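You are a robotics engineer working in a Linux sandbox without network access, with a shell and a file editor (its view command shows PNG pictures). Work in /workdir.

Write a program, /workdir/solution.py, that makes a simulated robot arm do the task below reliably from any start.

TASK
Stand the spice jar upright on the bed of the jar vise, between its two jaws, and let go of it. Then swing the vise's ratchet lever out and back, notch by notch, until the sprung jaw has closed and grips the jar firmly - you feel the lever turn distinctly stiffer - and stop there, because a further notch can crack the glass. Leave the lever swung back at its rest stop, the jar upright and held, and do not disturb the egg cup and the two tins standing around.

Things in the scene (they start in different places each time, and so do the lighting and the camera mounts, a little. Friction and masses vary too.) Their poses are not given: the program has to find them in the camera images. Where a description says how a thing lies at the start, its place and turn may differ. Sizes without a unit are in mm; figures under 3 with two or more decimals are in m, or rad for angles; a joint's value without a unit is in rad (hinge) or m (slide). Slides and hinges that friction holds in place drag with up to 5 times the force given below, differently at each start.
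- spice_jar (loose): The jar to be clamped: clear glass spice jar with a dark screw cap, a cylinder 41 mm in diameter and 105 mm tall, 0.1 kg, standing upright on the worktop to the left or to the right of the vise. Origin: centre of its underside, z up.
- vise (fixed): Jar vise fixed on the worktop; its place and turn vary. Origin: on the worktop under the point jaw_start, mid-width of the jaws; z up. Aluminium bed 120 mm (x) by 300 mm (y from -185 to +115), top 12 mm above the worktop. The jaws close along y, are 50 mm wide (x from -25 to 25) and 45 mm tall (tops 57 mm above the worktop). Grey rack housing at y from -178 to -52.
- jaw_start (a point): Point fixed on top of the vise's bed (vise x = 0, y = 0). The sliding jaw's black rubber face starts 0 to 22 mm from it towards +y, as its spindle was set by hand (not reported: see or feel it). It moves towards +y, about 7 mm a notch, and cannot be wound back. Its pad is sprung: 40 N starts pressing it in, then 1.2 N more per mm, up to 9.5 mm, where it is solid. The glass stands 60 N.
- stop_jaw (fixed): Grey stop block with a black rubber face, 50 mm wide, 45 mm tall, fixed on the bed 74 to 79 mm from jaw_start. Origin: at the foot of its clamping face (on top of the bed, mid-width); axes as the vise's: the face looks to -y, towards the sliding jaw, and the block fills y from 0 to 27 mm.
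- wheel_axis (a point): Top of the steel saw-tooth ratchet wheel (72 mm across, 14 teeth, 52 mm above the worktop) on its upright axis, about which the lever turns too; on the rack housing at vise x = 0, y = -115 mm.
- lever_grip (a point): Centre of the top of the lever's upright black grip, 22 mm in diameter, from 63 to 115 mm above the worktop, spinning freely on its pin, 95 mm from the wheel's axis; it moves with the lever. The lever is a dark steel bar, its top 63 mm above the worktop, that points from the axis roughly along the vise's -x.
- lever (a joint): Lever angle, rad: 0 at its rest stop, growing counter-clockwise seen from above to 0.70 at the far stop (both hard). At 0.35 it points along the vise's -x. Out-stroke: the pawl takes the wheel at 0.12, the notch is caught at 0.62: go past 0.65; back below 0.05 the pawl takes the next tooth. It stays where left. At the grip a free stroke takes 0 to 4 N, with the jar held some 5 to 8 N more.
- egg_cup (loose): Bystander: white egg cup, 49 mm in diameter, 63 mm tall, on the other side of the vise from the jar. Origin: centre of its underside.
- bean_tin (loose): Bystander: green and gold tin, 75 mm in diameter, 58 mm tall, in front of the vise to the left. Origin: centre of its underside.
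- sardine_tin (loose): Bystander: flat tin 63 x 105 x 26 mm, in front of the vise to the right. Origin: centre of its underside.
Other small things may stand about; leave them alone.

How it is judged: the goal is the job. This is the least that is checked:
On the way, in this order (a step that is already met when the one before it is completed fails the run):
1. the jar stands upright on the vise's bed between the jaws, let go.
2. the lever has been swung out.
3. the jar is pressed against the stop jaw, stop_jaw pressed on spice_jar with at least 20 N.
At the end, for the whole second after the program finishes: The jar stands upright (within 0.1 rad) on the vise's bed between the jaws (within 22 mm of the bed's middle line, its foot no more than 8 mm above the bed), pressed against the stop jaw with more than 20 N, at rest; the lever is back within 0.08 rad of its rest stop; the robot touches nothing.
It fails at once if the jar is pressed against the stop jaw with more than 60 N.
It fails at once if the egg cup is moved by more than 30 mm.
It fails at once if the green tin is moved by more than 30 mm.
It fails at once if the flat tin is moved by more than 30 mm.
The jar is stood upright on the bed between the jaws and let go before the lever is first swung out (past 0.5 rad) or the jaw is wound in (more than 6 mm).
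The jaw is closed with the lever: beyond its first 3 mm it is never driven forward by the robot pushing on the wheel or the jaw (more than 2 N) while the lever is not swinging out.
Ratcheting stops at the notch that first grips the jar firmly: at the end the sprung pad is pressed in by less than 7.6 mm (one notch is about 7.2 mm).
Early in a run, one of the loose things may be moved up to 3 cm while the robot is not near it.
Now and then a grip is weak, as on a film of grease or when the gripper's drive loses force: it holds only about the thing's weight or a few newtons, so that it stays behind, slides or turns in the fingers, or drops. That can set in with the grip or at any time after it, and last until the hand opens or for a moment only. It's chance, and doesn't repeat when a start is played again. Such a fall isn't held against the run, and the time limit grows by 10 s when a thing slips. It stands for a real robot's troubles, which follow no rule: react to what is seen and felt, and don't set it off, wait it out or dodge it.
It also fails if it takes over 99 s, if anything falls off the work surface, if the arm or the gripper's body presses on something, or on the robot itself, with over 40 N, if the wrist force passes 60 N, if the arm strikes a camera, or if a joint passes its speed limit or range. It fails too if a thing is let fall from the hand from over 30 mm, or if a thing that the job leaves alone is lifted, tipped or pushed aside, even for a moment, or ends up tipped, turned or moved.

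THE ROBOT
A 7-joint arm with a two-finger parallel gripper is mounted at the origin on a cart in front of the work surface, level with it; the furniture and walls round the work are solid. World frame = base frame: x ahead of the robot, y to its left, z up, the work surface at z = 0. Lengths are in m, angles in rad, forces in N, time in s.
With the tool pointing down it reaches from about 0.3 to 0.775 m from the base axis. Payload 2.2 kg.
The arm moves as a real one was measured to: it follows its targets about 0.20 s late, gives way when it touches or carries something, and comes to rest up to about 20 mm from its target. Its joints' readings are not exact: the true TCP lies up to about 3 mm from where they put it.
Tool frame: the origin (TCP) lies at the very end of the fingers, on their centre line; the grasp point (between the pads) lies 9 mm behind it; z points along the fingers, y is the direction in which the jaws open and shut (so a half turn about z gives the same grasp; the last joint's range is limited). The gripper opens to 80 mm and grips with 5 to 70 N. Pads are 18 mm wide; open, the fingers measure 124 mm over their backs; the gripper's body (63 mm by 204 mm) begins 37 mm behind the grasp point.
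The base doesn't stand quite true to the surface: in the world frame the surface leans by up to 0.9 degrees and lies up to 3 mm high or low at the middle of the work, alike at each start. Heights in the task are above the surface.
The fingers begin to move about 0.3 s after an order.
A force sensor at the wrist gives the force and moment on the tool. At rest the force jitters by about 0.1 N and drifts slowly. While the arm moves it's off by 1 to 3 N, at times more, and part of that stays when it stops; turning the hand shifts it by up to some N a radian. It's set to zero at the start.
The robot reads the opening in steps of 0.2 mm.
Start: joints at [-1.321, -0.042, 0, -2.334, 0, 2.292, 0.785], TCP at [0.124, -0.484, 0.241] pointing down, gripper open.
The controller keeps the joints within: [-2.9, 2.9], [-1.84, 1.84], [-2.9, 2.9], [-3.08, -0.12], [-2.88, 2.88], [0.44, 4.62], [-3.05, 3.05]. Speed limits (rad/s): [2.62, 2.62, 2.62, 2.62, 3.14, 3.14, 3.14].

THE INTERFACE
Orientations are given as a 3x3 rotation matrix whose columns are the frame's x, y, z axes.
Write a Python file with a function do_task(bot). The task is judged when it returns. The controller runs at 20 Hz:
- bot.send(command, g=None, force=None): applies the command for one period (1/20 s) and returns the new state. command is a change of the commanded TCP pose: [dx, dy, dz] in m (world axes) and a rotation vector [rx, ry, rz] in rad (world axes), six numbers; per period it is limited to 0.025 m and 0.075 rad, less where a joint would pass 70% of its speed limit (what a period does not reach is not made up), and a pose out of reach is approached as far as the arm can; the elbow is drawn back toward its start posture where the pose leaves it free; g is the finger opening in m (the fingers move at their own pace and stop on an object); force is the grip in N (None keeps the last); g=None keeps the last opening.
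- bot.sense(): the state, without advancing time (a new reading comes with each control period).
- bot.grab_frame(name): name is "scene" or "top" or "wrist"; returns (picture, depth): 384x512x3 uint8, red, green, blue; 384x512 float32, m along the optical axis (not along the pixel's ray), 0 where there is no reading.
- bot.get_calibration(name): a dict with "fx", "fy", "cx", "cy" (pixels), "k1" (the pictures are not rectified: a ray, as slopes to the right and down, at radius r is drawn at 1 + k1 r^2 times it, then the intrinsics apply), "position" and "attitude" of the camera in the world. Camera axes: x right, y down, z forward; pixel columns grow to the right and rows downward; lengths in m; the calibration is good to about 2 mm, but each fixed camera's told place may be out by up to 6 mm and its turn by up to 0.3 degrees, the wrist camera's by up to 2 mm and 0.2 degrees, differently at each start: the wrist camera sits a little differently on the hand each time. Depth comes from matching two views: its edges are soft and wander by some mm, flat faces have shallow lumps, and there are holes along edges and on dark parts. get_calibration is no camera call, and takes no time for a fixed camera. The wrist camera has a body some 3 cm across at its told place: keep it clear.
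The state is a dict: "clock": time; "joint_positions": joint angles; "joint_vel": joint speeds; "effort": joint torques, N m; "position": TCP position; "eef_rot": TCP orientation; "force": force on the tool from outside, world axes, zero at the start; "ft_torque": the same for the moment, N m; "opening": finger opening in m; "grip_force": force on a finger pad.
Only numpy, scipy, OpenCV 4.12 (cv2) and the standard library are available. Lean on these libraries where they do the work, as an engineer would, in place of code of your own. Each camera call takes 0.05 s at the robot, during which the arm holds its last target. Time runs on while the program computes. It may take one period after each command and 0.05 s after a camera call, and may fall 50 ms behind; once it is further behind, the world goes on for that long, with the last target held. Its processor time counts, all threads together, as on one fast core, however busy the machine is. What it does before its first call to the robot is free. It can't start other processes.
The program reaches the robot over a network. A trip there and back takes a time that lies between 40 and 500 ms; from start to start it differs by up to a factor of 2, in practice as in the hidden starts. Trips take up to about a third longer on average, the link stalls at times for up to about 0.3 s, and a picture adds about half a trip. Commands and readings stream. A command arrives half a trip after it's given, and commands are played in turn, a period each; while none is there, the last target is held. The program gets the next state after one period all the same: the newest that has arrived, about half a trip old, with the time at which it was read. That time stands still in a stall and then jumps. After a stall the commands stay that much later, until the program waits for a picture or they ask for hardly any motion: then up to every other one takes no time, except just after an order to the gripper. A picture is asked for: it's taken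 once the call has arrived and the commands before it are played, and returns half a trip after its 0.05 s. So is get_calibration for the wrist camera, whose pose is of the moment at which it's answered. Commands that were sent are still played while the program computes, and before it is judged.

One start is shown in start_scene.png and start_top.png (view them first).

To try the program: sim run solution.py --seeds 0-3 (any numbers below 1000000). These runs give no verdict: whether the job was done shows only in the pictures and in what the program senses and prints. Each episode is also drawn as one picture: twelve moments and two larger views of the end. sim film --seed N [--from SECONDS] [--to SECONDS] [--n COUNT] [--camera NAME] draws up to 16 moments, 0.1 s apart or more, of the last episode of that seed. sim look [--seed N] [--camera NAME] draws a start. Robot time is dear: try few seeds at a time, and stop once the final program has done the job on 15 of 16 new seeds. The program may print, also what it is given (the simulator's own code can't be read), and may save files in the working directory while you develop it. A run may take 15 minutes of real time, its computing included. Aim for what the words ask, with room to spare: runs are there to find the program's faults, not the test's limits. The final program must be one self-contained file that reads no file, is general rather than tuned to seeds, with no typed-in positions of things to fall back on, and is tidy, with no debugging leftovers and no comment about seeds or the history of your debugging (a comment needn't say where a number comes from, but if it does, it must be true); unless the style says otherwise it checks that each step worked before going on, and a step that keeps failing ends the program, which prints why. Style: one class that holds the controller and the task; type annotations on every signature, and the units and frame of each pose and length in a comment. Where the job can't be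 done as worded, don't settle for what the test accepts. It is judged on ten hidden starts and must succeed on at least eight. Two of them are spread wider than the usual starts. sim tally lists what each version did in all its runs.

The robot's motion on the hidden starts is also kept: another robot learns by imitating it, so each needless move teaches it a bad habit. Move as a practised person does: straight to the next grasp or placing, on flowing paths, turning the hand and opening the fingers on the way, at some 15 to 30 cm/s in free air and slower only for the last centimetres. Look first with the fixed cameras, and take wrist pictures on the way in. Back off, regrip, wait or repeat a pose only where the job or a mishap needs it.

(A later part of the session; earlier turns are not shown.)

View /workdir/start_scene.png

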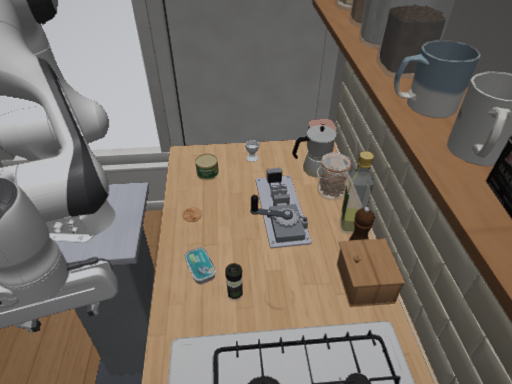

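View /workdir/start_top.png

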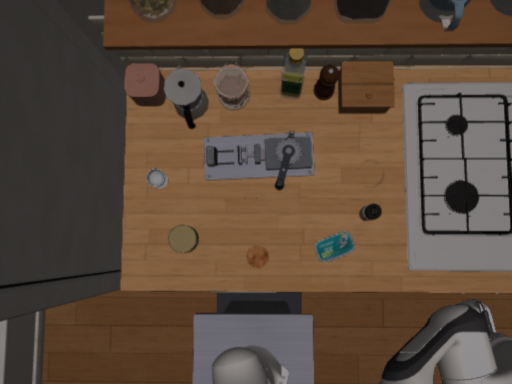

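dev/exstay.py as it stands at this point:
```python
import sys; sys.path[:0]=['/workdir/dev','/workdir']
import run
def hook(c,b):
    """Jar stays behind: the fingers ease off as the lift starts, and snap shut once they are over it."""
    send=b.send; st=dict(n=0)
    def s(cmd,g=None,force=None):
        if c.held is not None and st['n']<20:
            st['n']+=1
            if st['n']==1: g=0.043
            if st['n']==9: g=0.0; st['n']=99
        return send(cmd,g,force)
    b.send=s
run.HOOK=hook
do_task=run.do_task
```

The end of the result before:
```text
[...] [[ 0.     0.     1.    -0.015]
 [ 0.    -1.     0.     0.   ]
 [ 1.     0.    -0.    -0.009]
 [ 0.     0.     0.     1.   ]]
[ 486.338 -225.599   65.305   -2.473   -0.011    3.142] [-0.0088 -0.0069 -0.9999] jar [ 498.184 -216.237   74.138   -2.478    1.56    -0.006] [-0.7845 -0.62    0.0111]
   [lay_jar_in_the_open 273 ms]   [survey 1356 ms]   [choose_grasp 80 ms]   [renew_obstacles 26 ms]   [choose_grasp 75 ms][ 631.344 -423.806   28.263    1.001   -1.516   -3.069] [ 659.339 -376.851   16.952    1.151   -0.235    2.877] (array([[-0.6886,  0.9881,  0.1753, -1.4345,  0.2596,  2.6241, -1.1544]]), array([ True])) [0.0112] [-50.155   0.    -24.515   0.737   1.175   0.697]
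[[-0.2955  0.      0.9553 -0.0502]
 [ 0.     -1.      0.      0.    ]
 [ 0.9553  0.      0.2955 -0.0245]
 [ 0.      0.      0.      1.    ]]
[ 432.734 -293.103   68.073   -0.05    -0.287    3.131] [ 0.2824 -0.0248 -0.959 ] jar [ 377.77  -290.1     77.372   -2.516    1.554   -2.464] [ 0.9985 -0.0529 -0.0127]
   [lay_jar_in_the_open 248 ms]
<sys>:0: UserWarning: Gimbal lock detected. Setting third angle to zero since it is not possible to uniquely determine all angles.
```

```bash
cd /workdir && sim run dev/exstay.py --seeds 13 && f=$(ls -t data/run_*.pkl | head -1) && python3 dev/an.py $f
```

```text
seed 13: ran (31.6 s, 0.61 s of it while the program computed)
  peaks (forces smoothed over 0.04 s; joint_speed as a share of its limit): {'wrist_N': 20.96, 'joint_speed': 0.2}
  printed:
    At 6.5 s the jar is not in the vise; looking for it.
    Notch 2: free.
    Notch 3: stiff from 0.316 rad.
    The jar is clamped; the lever rests at 0.022 rad.
    saved /workdir/data/run_216715573.pkl
seed 13 drawn, picture: /workdir/pics/film_36_13.png
1 run
  0.00   0.62 survey           [ 573.474 -263.714    1.232   -0.105    0.008   -0.   ] [551.501  -9.763   1.628  -0.105   0.008  -0.   ]
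  0.62   5.60 pick_jar         True [-2.043  0.    77.395  0.     0.002  3.142]
  0.62   3.63 travel           True [22.3  5.8 -4.8]
  0.62   0.62 fit_vise         True [551.511  -9.764   2.726  -0.105   0.008  -0.   ]
  0.62   0.62 choose_pose      [ 574.057 -263.757   78.23    -0.105    0.008    3.141] 
  3.63   3.85 look             None 
  3.85   5.60 grip             True [-1.9  2.5 -0.4]
  3.85   4.70 reach_down       True [  6.    3.8 -22.4]
  3.85   3.85 spot_jar         [ 559.909 -298.256    4.26    -0.105    0.009   -0.013] 
  5.60   6.55 place_jar        False 
  5.60   6.05 travel           False [-3.   6.2 59.6]
  5.60   5.60 choose_pose      [559.624  38.788  89.992  -0.105   0.011   3.129] 
  6.55   7.92 search_lost_jar  [ 560.422 -301.134    4.328   -0.105    0.01    -0.012] 
  7.70   7.92 look             None 
  7.70   7.92 watch_jar        [ 560.422 -301.134    4.328   -0.105    0.01    -0.012] 
  7.92  10.08 pick_jar         True [-0.083  0.    80.327  0.    -0.001  3.142]
  7.92   8.32 travel           True [  1.9  -5.7 -14.1]
  7.92   7.92 spot_jar         [ 560.422 -301.134    4.328   -0.105    0.01    -0.012] 
  7.92   7.92 choose_pose      [ 561.311 -300.273   81.318   -0.105    0.01     3.129] 
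  8.32   8.53 look             None 
  8.53  10.08 grip             True [-0.1 -0.4 -3.3]
  8.53   9.18 reach_down       True [  4.4  -3.5 -24.2]
  8.53   8.53 spot_jar         [ 560.118 -300.704    4.129   -0.105    0.011   -0.012] 
 10.08  14.30 place_jar        True 
 10.08  12.23 travel           True [ 2.1  7.5 -8.8]
 10.08  10.08 choose_pose      [557.627  38.986  92.901  -0.105   0.01    3.129] 
 12.23  12.45 look             None 
 12.45  13.75 set_down         True [ 3.6  0.4 -8.9]
 12.45  13.20 reach_down       True [  3.3   1.4 -24.7]
 12.45  12.45 measure_held_jar True [ 0.678  0.887 80.692  0.     0.007 -3.137]
 12.45  12.45 fit_vise         True [545.805 -17.451   5.106  -0.076   0.006  -0.011]
 12.45  12.45 measure_stop_face None (0.079, 0)
 13.75  14.30 let_go           None 
 14.30  15.65 travel           True [-21.  -13.5   2.7]
 15.65  15.87 look             None 
 15.87  17.77 grip             True [-0.2 -0.3 -1.6]
 15.87  16.72 reach_down       True [  4.6  -4.3 -25.7]
 15.87  15.87 fit_vise         True [541.14  -16.459   3.983  -0.084   0.008  -0.01 ]
 15.87  15.87 sees_jar_in_vise True 
 15.87  15.87 spot_knob        [-0.0905 -0.0846  0.0623] 
 17.77  18.97 swing            None 
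 17.77  18.97 first_stroke     3.4764357363256533 -0.05685296168175391
 18.97  20.47 swing            None 
 20.47  22.12 swing            None 
 20.47  22.12 next_stroke      inf 
 22.12  24.02 swing            None 
 24.02  26.27 swing            None 
 24.02  26.27 next_stroke      0.31600000000000017 
 26.27  28.32 swing            None 
 28.32  28.57 give_way         None 
 28.57  29.12 let_go           None 
 29.12  29.82 travel           True [-6.7 -3.5 49.8]
 29.82  30.19 look             None 
 30.19  30.19 spot_knob        [-0.0892 -0.0793  0.0622] 
 30.19  30.19 sees_jar_in_vise True
```

```bash
cd /workdir && python3 -m pyflakes solution.py 2>/dev/null; md5sum solution.py; sim run solution.py --seeds 100-103
```

```text
1a877e52ea5ae322251f1393909e4164  solution.py
seed 100: ran (30.53 s, 0.33 s of it while the program computed)
  peaks (forces smoothed over 0.04 s; joint_speed as a share of its limit): {'wrist_N': 16.76, 'joint_speed': 0.24}
  printed:
    Notch 2: free.
    Notch 3: free.
    Notch 4: free.
    Notch 5: stiff from 0.388 rad.
    The jar is clamped; the lever rests at 0.011 rad.
seed 101: ran (39.4 s, 0.29 s of it while the program computed)
  peaks (forces smoothed over 0.04 s; joint_speed as a share of its limit): {'wrist_N': 20.59, 'joint_speed': 0.18}
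  printed:
    At 6.7 s the jar is not in the vise; looking for it.
    At 12.2 s the grip is weak; gripping anew.
    Notch 2: free.
    Notch 3: free.
    Notch 4: free.
    Notch 5: stiff from 0.456 rad.
    The jar is clamped; the lever rests at 0.011 rad.
seed 102: ran (29.59 s, 0.33 s of it while the program computed)
  peaks (forces smoothed over 0.04 s; joint_speed as a share of its limit): {'wrist_N': 15.7, 'joint_speed': 0.2}
  printed:
    Notch 2: free.
    Notch 3: free.
    Notch 4: free.
    Notch 5: stiff from 0.266 rad.
    The jar is clamped; the lever rests at 0.013 rad.
seed 103: ran (33.51 s, 1.12 s of it while the program computed)
  peaks (forces smoothed over 0.04 s; joint_speed as a share of its limit): {'wrist_N': 20.72, 'joint_speed': 0.36}
  printed:
    Notch 2: free.
    Notch 3: free.
    Notch 4: stiff from 0.356 rad.
    The jar is clamped; the lever rests at 0.019 rad.
seed 100 drawn, picture: /workdir/pics/film_40_100.png
seed 101 drawn, picture: /workdir/pics/film_40_101.png
seed 102 drawn, picture: /workdir/pics/film_40_102.png
seed 103 drawn, picture: /workdir/pics/film_40_103.png
4 run
```

View /workdir/pics/film_40_100.png

View /workdir/pics/film_40_101.png

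View /workdir/pics/film_40_102.png

View /workdir/pics/film_40_103.png

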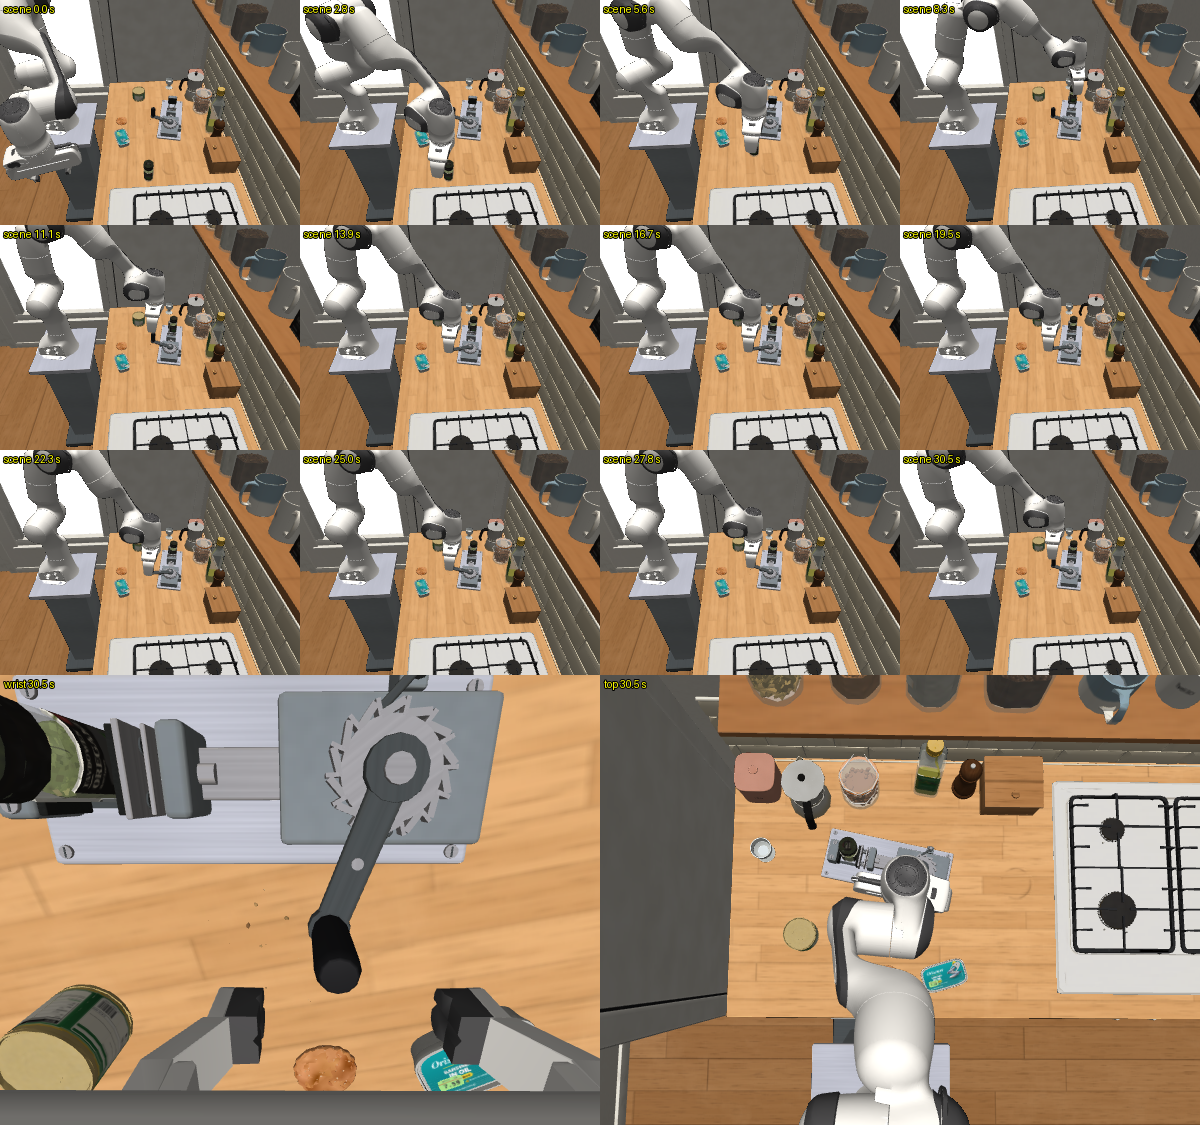

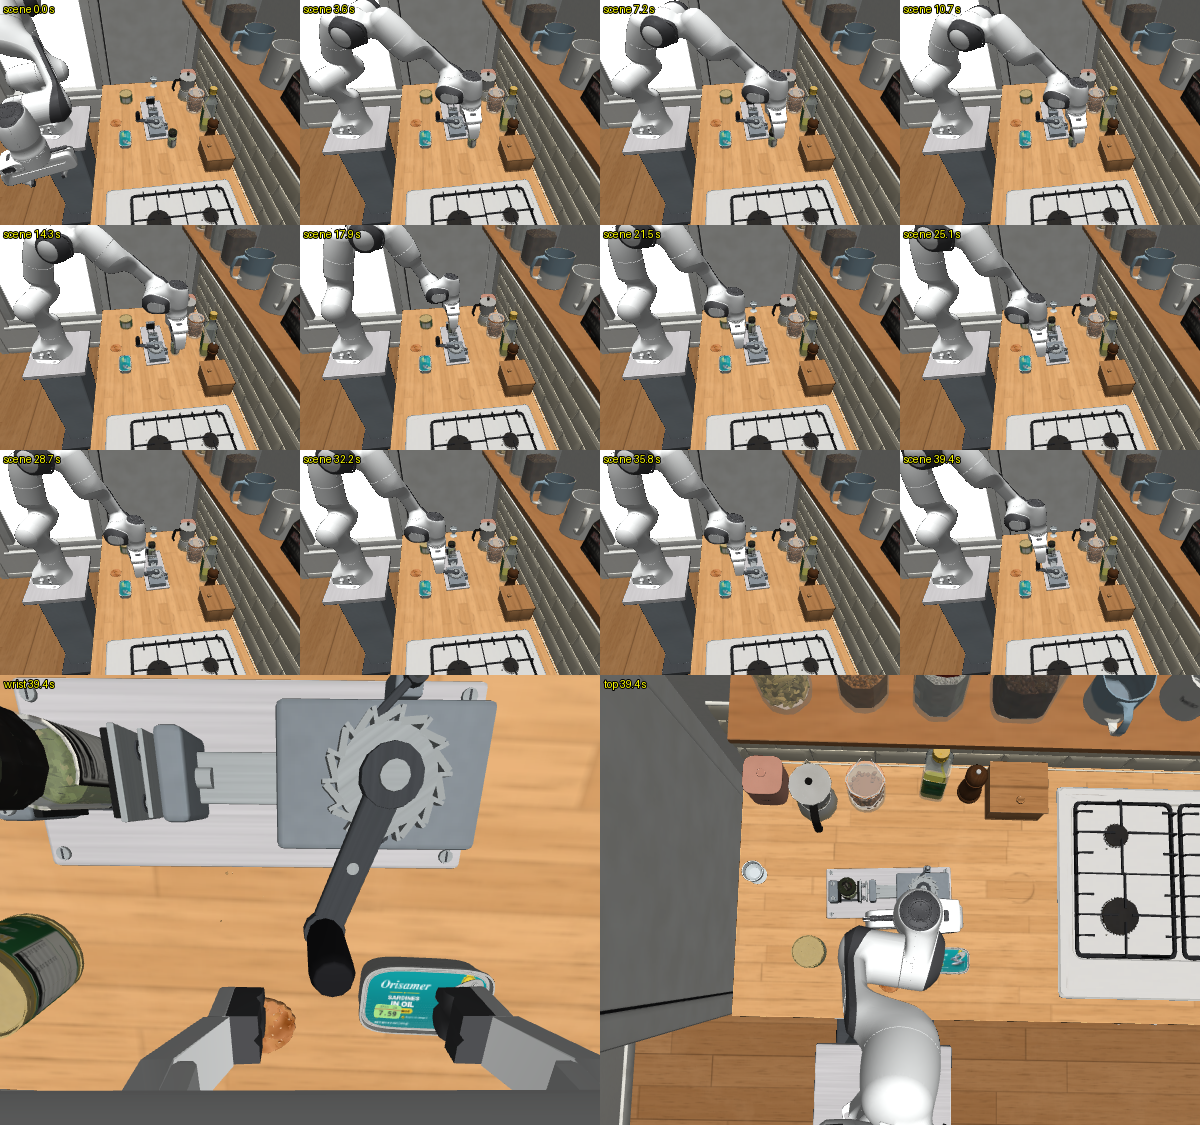

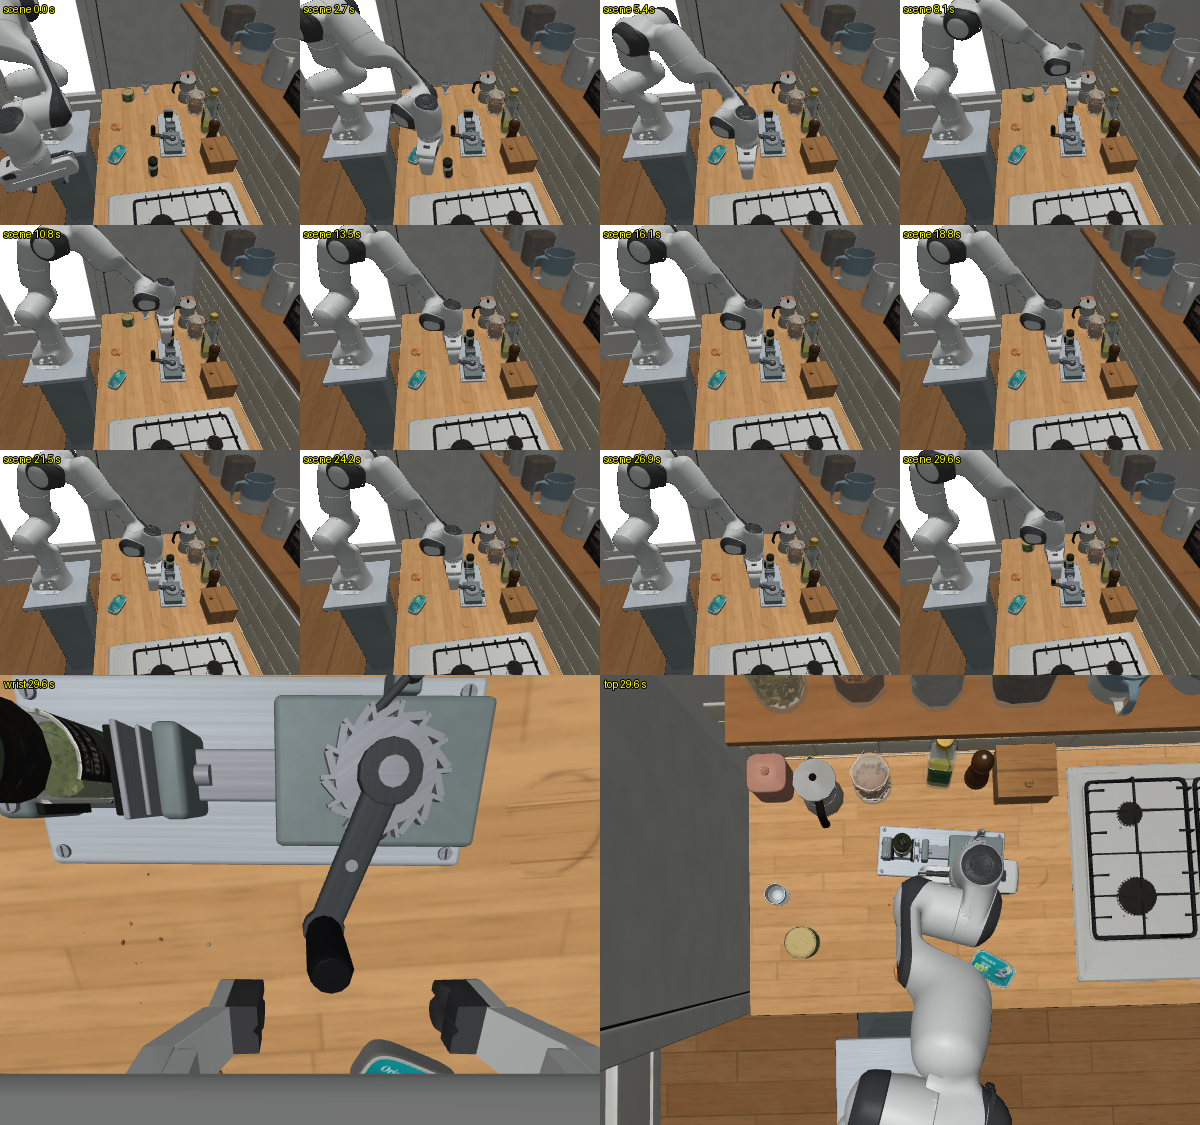

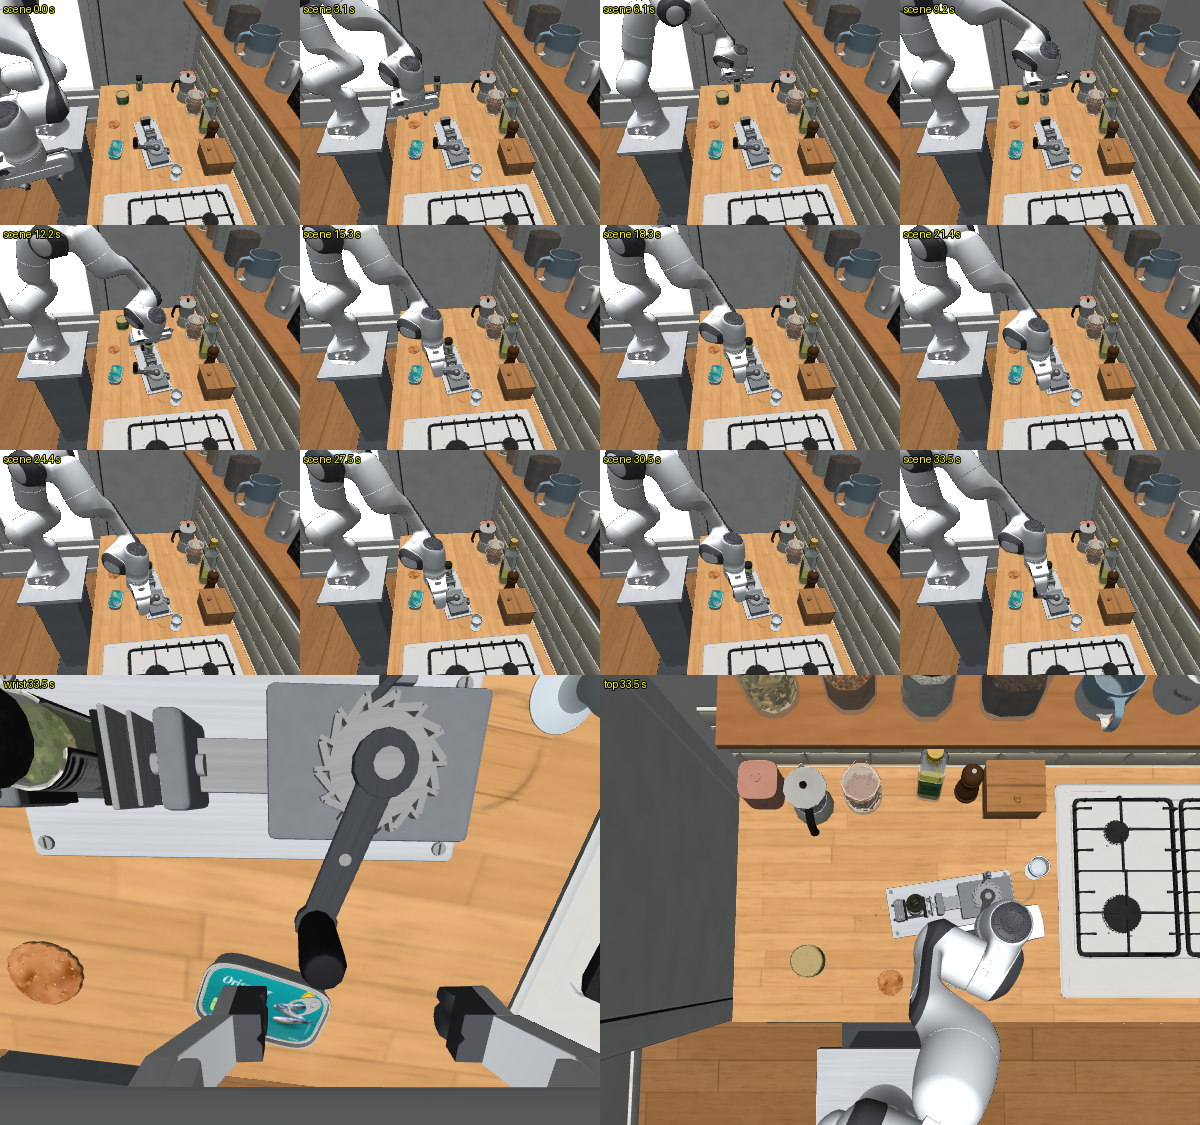

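```bash
cd /workdir && sim film --seed 101 --from 5 --to 14 --n 16 --camera wrist; sim run solution.py --seeds 104-107
```

```text
picture: /workdir/pics/part_5_101.png
seed 104: ran (24.13 s, 0.32 s of it while the program computed)
  peaks (forces smoothed over 0.04 s; joint_speed as a share of its limit): {'wrist_N': 17.72, 'joint_speed': 0.25}
  printed:
    Notch 2: stiff from 0.686 rad.
    Notch 3: stiff from 0.488 rad.
    The jar is clamped; the lever rests at 0.008 rad.
seed 105: ran (34.99 s, 0.59 s of it while the program computed)
  peaks (forces smoothed over 0.04 s; joint_speed as a share of its limit): {'wrist_N': 21.12, 'joint_speed': 0.28}
  printed:
    Notch 2: free.
    Notch 3: free.
    Notch 4: stiff from 0.594 rad.
    Notch 5: stiff from 0.164 rad.
    The jar is clamped; the lever rests at 0.029 rad.
seed 106: ran (33.85 s, 0.45 s of it while the program computed)
  peaks (forces smoothed over 0.04 s; joint_speed as a share of its limit): {'wrist_N': 18.55, 'joint_speed': 0.26}
  printed:
    Notch 2: free.
    Notch 3: stiff from 0.688 rad.
    Notch 4: free.
    Notch 5: stiff from 0.442 rad.
    The jar is clamped; the lever rests at 0.019 rad.
seed 107: ran (24.62 s, 0.31 s of it while the program computed)
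  peaks (forces smoothed over 0.04 s; joint_speed as a share of its limit): {'wrist_N': 16.51, 'joint_speed': 0.21}
  printed:
    Notch 2: free.
    Notch 3: stiff from 0.280 rad.
    The jar is clamped; the lever rests at 0.021 rad.
seed 104 drawn, picture: /workdir/pics/film_44_104.png
seed 105 drawn, picture: /workdir/pics/film_44_105.png
seed 106 drawn, picture: /workdir/pics/film_44_106.png
seed 107 drawn, picture: /workdir/pics/film_44_107.png
4 run
```

View /workdir/pics/part_5_101.png

```bash
cd /workdir && cat > dev/ends.py <<'E'
import sys,cv2,numpy as np
rows=[]
for f in sys.argv[1:]:
    im=cv2.imread(f); a=cv2.resize(im[0:225,0:300],(400,300)); b=cv2.resize(im[450:675,900:1200],(400,300)); c=cv2.resize(im[675:],(800,300))
    r=np.hstack([a,b,c]); cv2.putText(r,f.split('_')[-1][:-4],(5,290),0,1,(0,0,255),2); rows.append(r)
cv2.imwrite('data/e.png',np.vstack(rows))
E
python3 dev/ends.py pics/film_44_10[4-7].png
```

View /workdir/data/e.png

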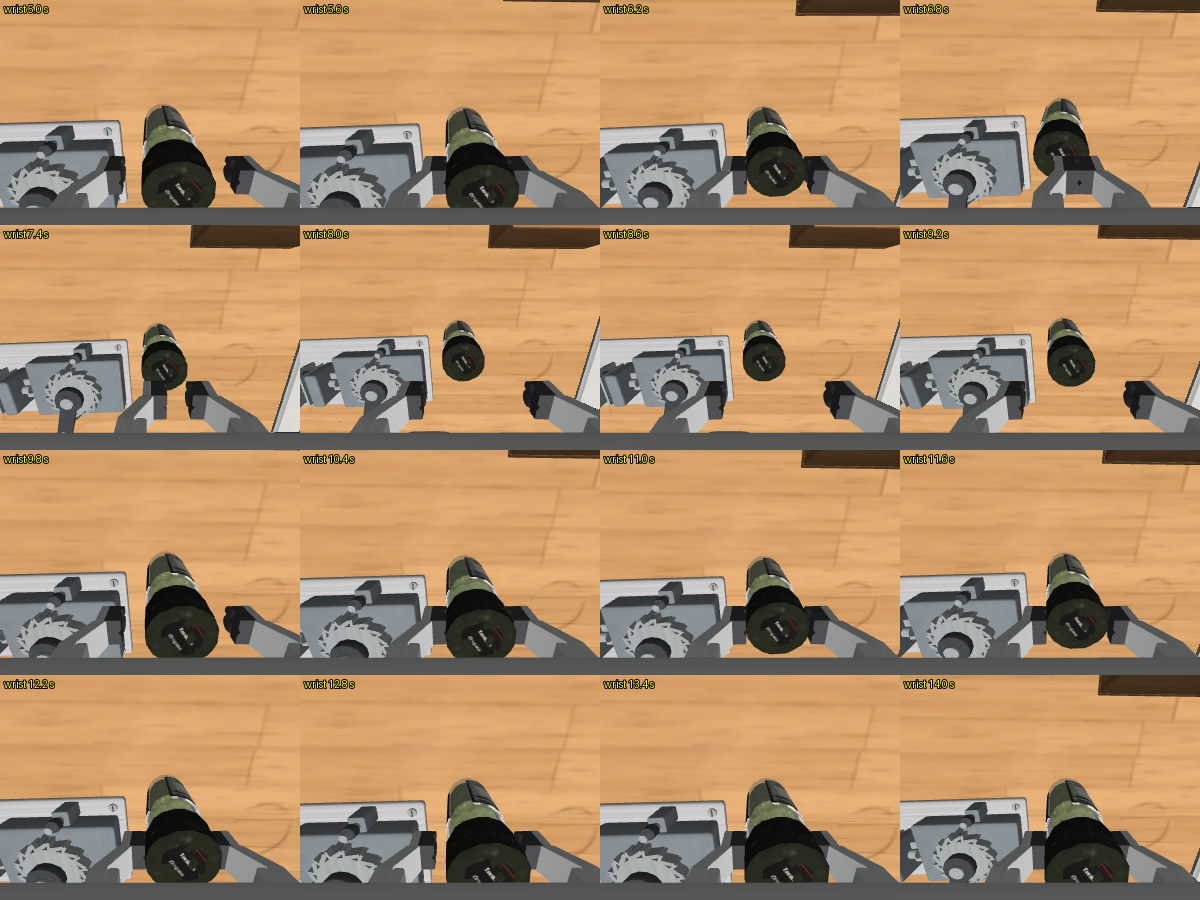

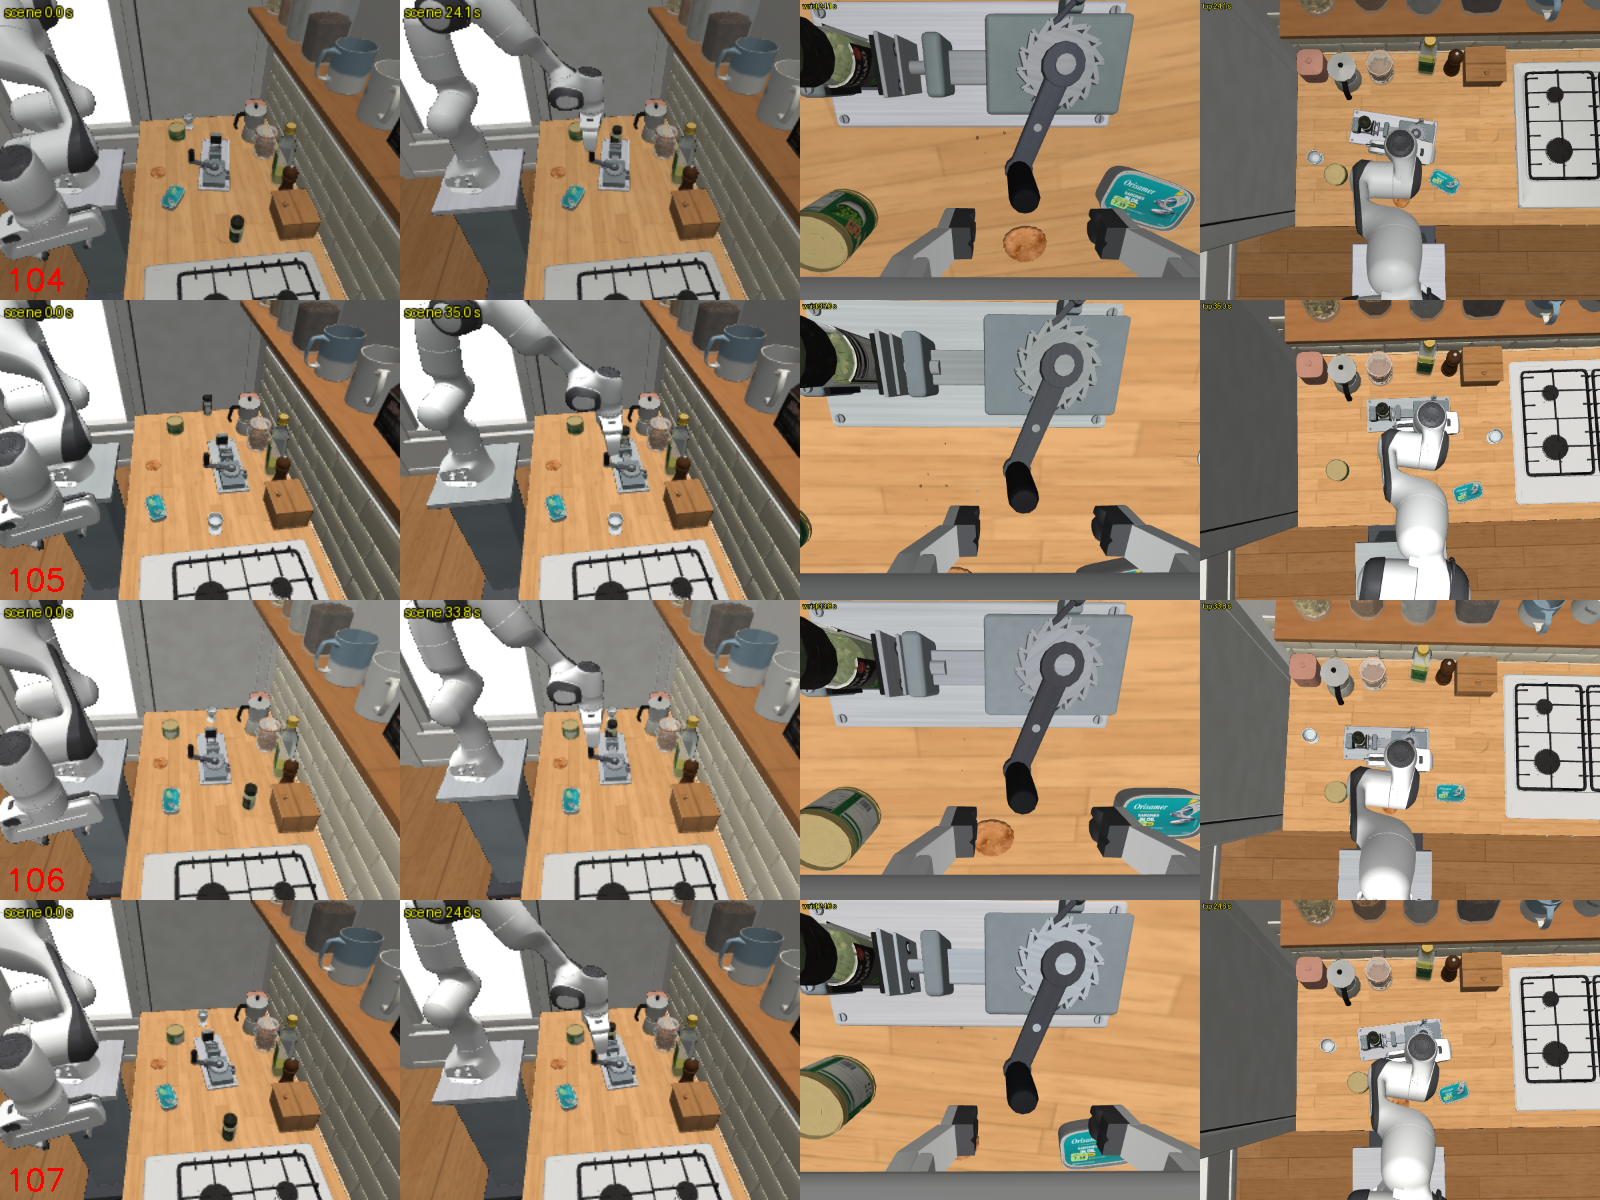

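```bash
cd /workdir && sim run solution.py --seeds 108-111 && python3 dev/ends.py $(ls pics/film_*_108.png pics/film_*_109.png pics/film_*_110.png pics/film_*_111.png)
```

View /workdir/data/e.png

```text
seed 108: ran (27.42 s, 0.28 s of it while the program computed)
  peaks (forces smoothed over 0.04 s; joint_speed as a share of its limit): {'wrist_N': 19.47, 'joint_speed': 0.23}
  printed:
    Notch 2: free.
    Notch 3: stiff from 0.566 rad.
    Notch 4: stiff from 0.130 rad.
    The jar is clamped; the lever rests at 0.013 rad.
seed 109: ran (21.05 s, 0.3 s of it while the program computed)
  peaks (forces smoothed over 0.04 s; joint_speed as a share of its limit): {'wrist_N': 15.08, 'joint_speed': 0.19}
  printed:
    Notch 2: stiff from 0.530 rad.
    The jar is clamped; the lever rests at 0.029 rad.
seed 110: ran (28.54 s, 0.32 s of it while the program computed)
  peaks (forces smoothed over 0.04 s; joint_speed as a share of its limit): {'wrist_N': 18.3, 'joint_speed': 0.44}
  printed:
    Notch 2: free.
    Notch 3: stiff from 0.676 rad.
    Notch 4: stiff from 0.236 rad.
    The jar is clamped; the lever rests at 0.012 rad.
seed 111: ran (30.89 s, 0.24 s of it while the program computed)
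  peaks (forces smoothed over 0.04 s; joint_speed as a share of its limit): {'wrist_N': 17.35, 'joint_speed': 0.27}
  printed:
    Notch 2: free.
    Notch 3: free.
    Notch 4: stiff from 0.685 rad.
    Notch 5: stiff from 0.252 rad.
    The jar is clamped; the lever rests at 0.014 rad.
seed 108 drawn, picture: /workdir/pics/film_48_108.png
seed 109 drawn, picture: /workdir/pics/film_48_109.png
seed 110 drawn, picture: /workdir/pics/film_48_110.png
seed 111 drawn, picture: /workdir/pics/film_48_111.png
4 run
```

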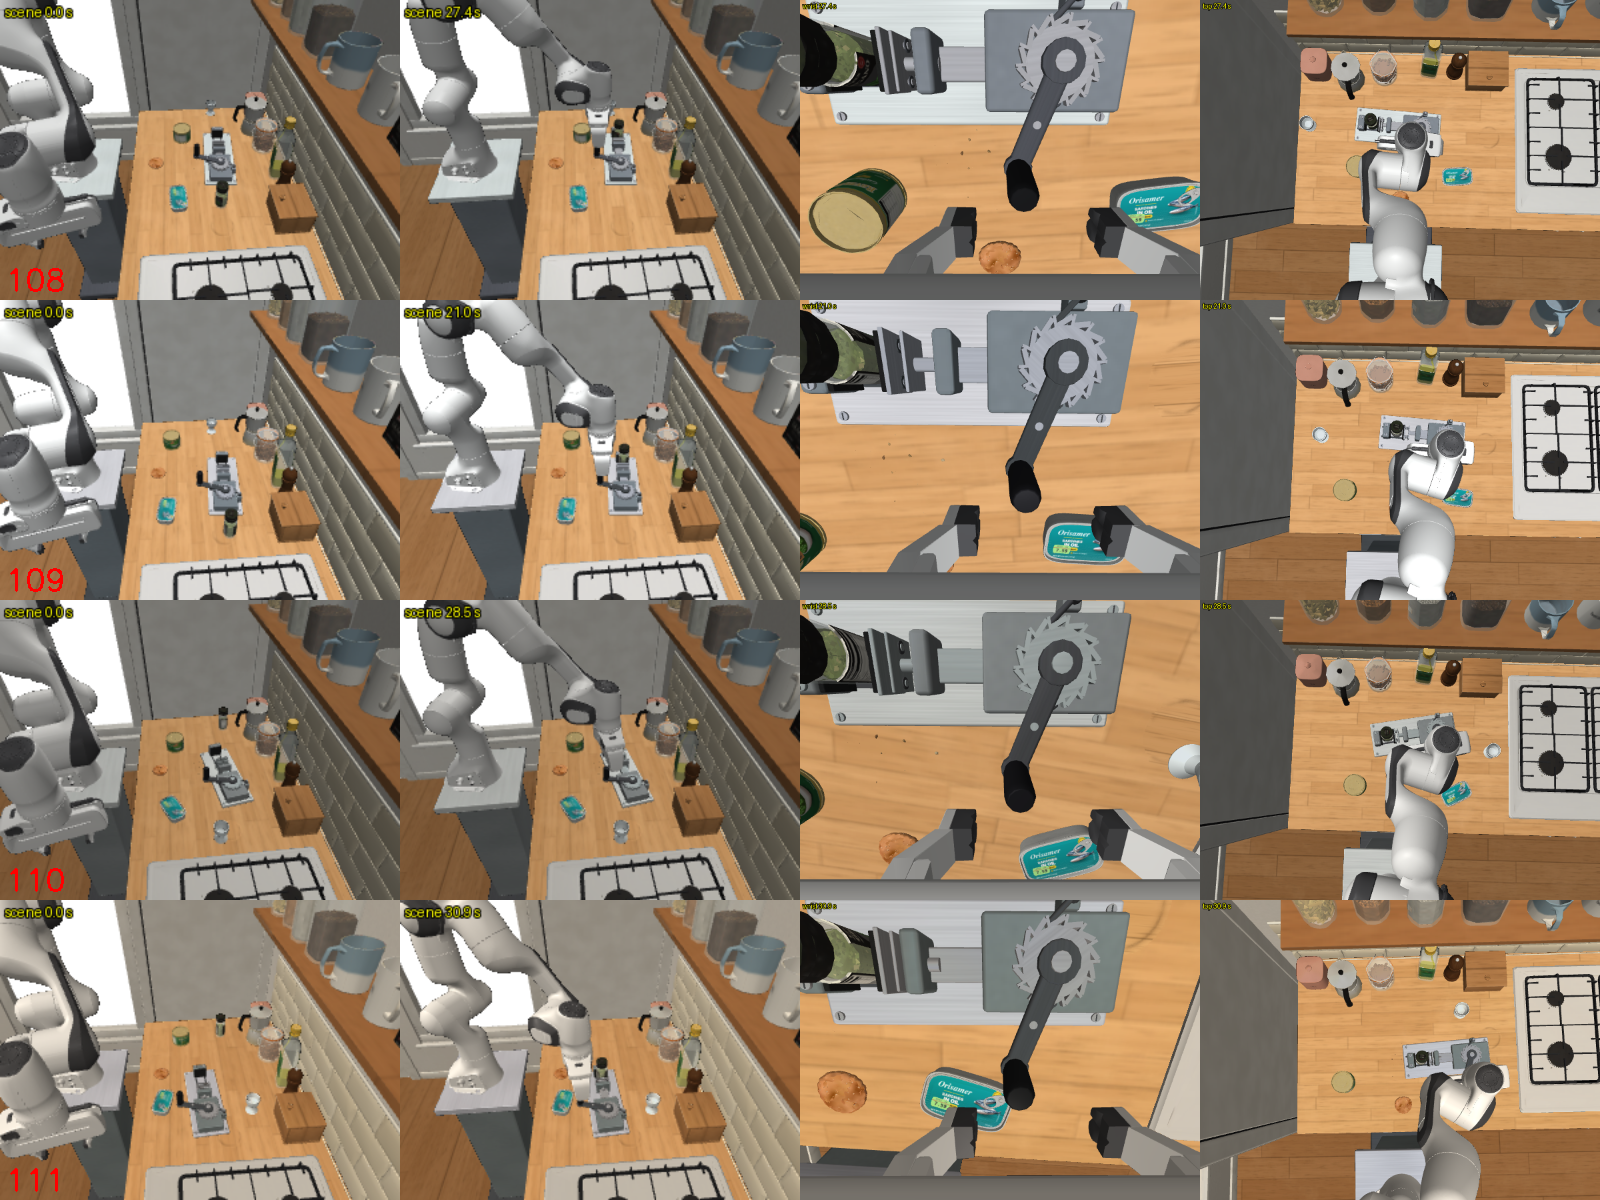

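```bash
cd /workdir && sim run solution.py --seeds 112-115 && python3 dev/ends.py $(ls pics/film_*_112.png pics/film_*_113.png pics/film_*_114.png pics/film_*_115.png)
```

View /workdir/data/e.png

```text
seed 112: ran (23.73 s, 0.2 s of it while the program computed)
  peaks (forces smoothed over 0.04 s; joint_speed as a share of its limit): {'wrist_N': 16.14, 'joint_speed': 0.24}
  printed:
    Notch 2: free.
    Notch 3: stiff from 0.554 rad.
    The jar is clamped; the lever rests at 0.024 rad.
seed 113: ran (26.82 s, 0.42 s of it while the program computed)
  peaks (forces smoothed over 0.04 s; joint_speed as a share of its limit): {'wrist_N': 17.03, 'joint_speed': 0.2}
  printed:
    Notch 2: free.
    Notch 3: free.
    Notch 4: stiff from 0.360 rad.
    The jar is clamped; the lever rests at 0.011 rad.
seed 114: ran (29.87 s, 0.62 s of it while the program computed)
  peaks (forces smoothed over 0.04 s; joint_speed as a share of its limit): {'wrist_N': 15.9, 'joint_speed': 0.19}
  printed:
    Notch 2: free.
    Notch 3: free.
    Notch 4: free.
    Notch 5: stiff from 0.542 rad.
    The jar is clamped; the lever rests at 0.012 rad.
seed 115: ran (26.72 s, 0.39 s of it while the program computed)
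  peaks (forces smoothed over 0.04 s; joint_speed as a share of its limit): {'wrist_N': 17.41, 'joint_speed': 0.23}
  printed:
    Notch 2: free.
    Notch 3: free.
    Notch 4: stiff from 0.388 rad.
    The jar is clamped; the lever rests at 0.007 rad.
seed 112 drawn, picture: /workdir/pics/film_52_112.png
seed 113 drawn, picture: /workdir/pics/film_52_113.png
seed 114 drawn, picture: /workdir/pics/film_52_114.png
seed 115 drawn, picture: /workdir/pics/film_52_115.png
4 run
```

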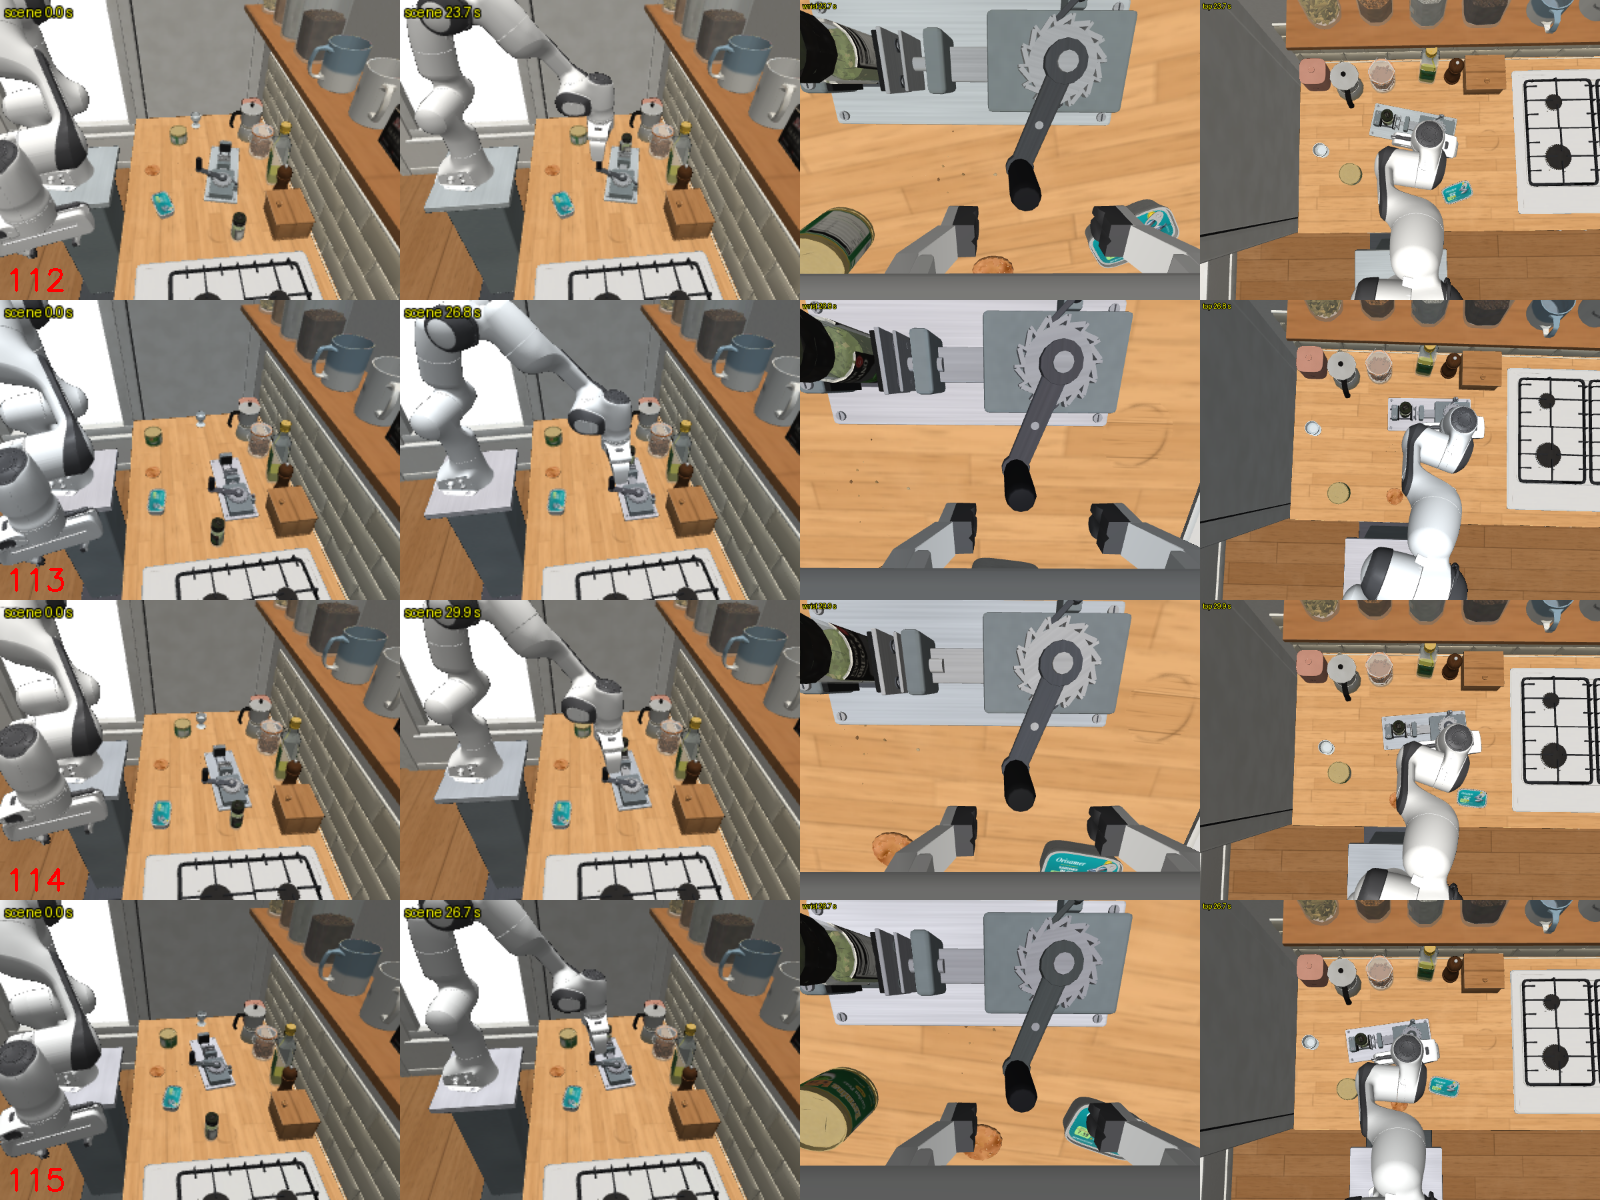

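```bash
cd /workdir && md5sum solution.py && sim tally | tail -30; grep -n -i -E "seed|debug|open\(|pickle|todo" solution.py; python3 - <<'E'
import ast
t=ast.parse(open('/workdir/solution.py').read())
bad=[f.name for f in ast.walk(t) if isinstance(f,ast.FunctionDef) and (f.returns is None or any(a.annotation is None and a.arg!='self' for a in f.args.args))]
print('unannotated',bad,'classes',[c.name for c in t.body if isinstance(c,ast.ClassDef)])
src=open('/workdir/solution.py').read()
import re
names=[f.name for f in ast.walk(t) if isinstance(f,ast.FunctionDef)]+[n.id for s in t.body if isinstance(s,ast.Assign) for n in ast.walk(s.targets[0]) if isinstance(n,ast.Name)]
print('unused',[n for n in names if len(re.findall(r'\b'+n+r'\b',src))<2])
E
```

```text
1a877e52ea5ae322251f1393909e4164  solution.py
version 1, dev/cap.py: 4 runs, on seeds 0-3; peak wrist force 0 N, highest fall 0 mm, largest shift of a thing to be left alone 0 mm
version 2, dev/ex1.py: 1 runs, on seeds 0; peak wrist force 23 N, highest fall 0 mm, largest shift of a thing to be left alone 0 mm
version 3, dev/run.py: 2 runs, on seeds 0-1; peak wrist force 17 N, highest fall 0 mm, largest shift of a thing to be left alone 0 mm
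version 4, dev/exlag.py: 1 runs, on seeds 1; peak wrist force 20 N, highest fall 0 mm, largest shift of a thing to be left alone 0 mm
version 5, dev/run.py: 14 runs, on seeds 2-7,10-17; peak wrist force 21 N, highest fall 0 mm, largest shift of a thing to be left alone 0 mm
version 6, dev/exdrop_a.py: 3 runs, on seeds 4-5; peak wrist force 19 N, highest fall 2 mm, largest shift of a thing to be left alone 0 mm
version 7, dev/exdrop_b.py: 5 runs, on seeds 6-7; peak wrist force 18 N, highest fall 90 mm, largest shift of a thing to be left alone 0 mm
version 8, dev/exdrop_c.py: 2 runs, on seeds 8-9; peak wrist force 24 N, highest fall 56 mm, largest shift of a thing to be left alone 0 mm
version 9, dev/exweak.py: 1 runs, on seeds 12; peak wrist force 18 N, highest fall 0 mm, largest shift of a thing to be left alone 0 mm
version 10, dev/exstay.py: 2 runs, on seeds 13; peak wrist force 21 N, highest fall 0 mm, largest shift of a thing to be left alone 0 mm
version 11, dev/exweak2.py: 1 runs, on seeds 17; peak wrist force 19 N, highest fall 0 mm, largest shift of a thing to be left alone 0 mm
version 12, solution.py as it stands: 16 runs, on seeds 100-115; peak wrist force 21 N, highest fall 0 mm, largest shift of a thing to be left alone 0 mm
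1023:    def lay_jar_in_the_open(self) -> None:
1281:                self.lay_jar_in_the_open()
unannotated [] classes ['JarClamper']
unused ['do_task', '__init__']
```

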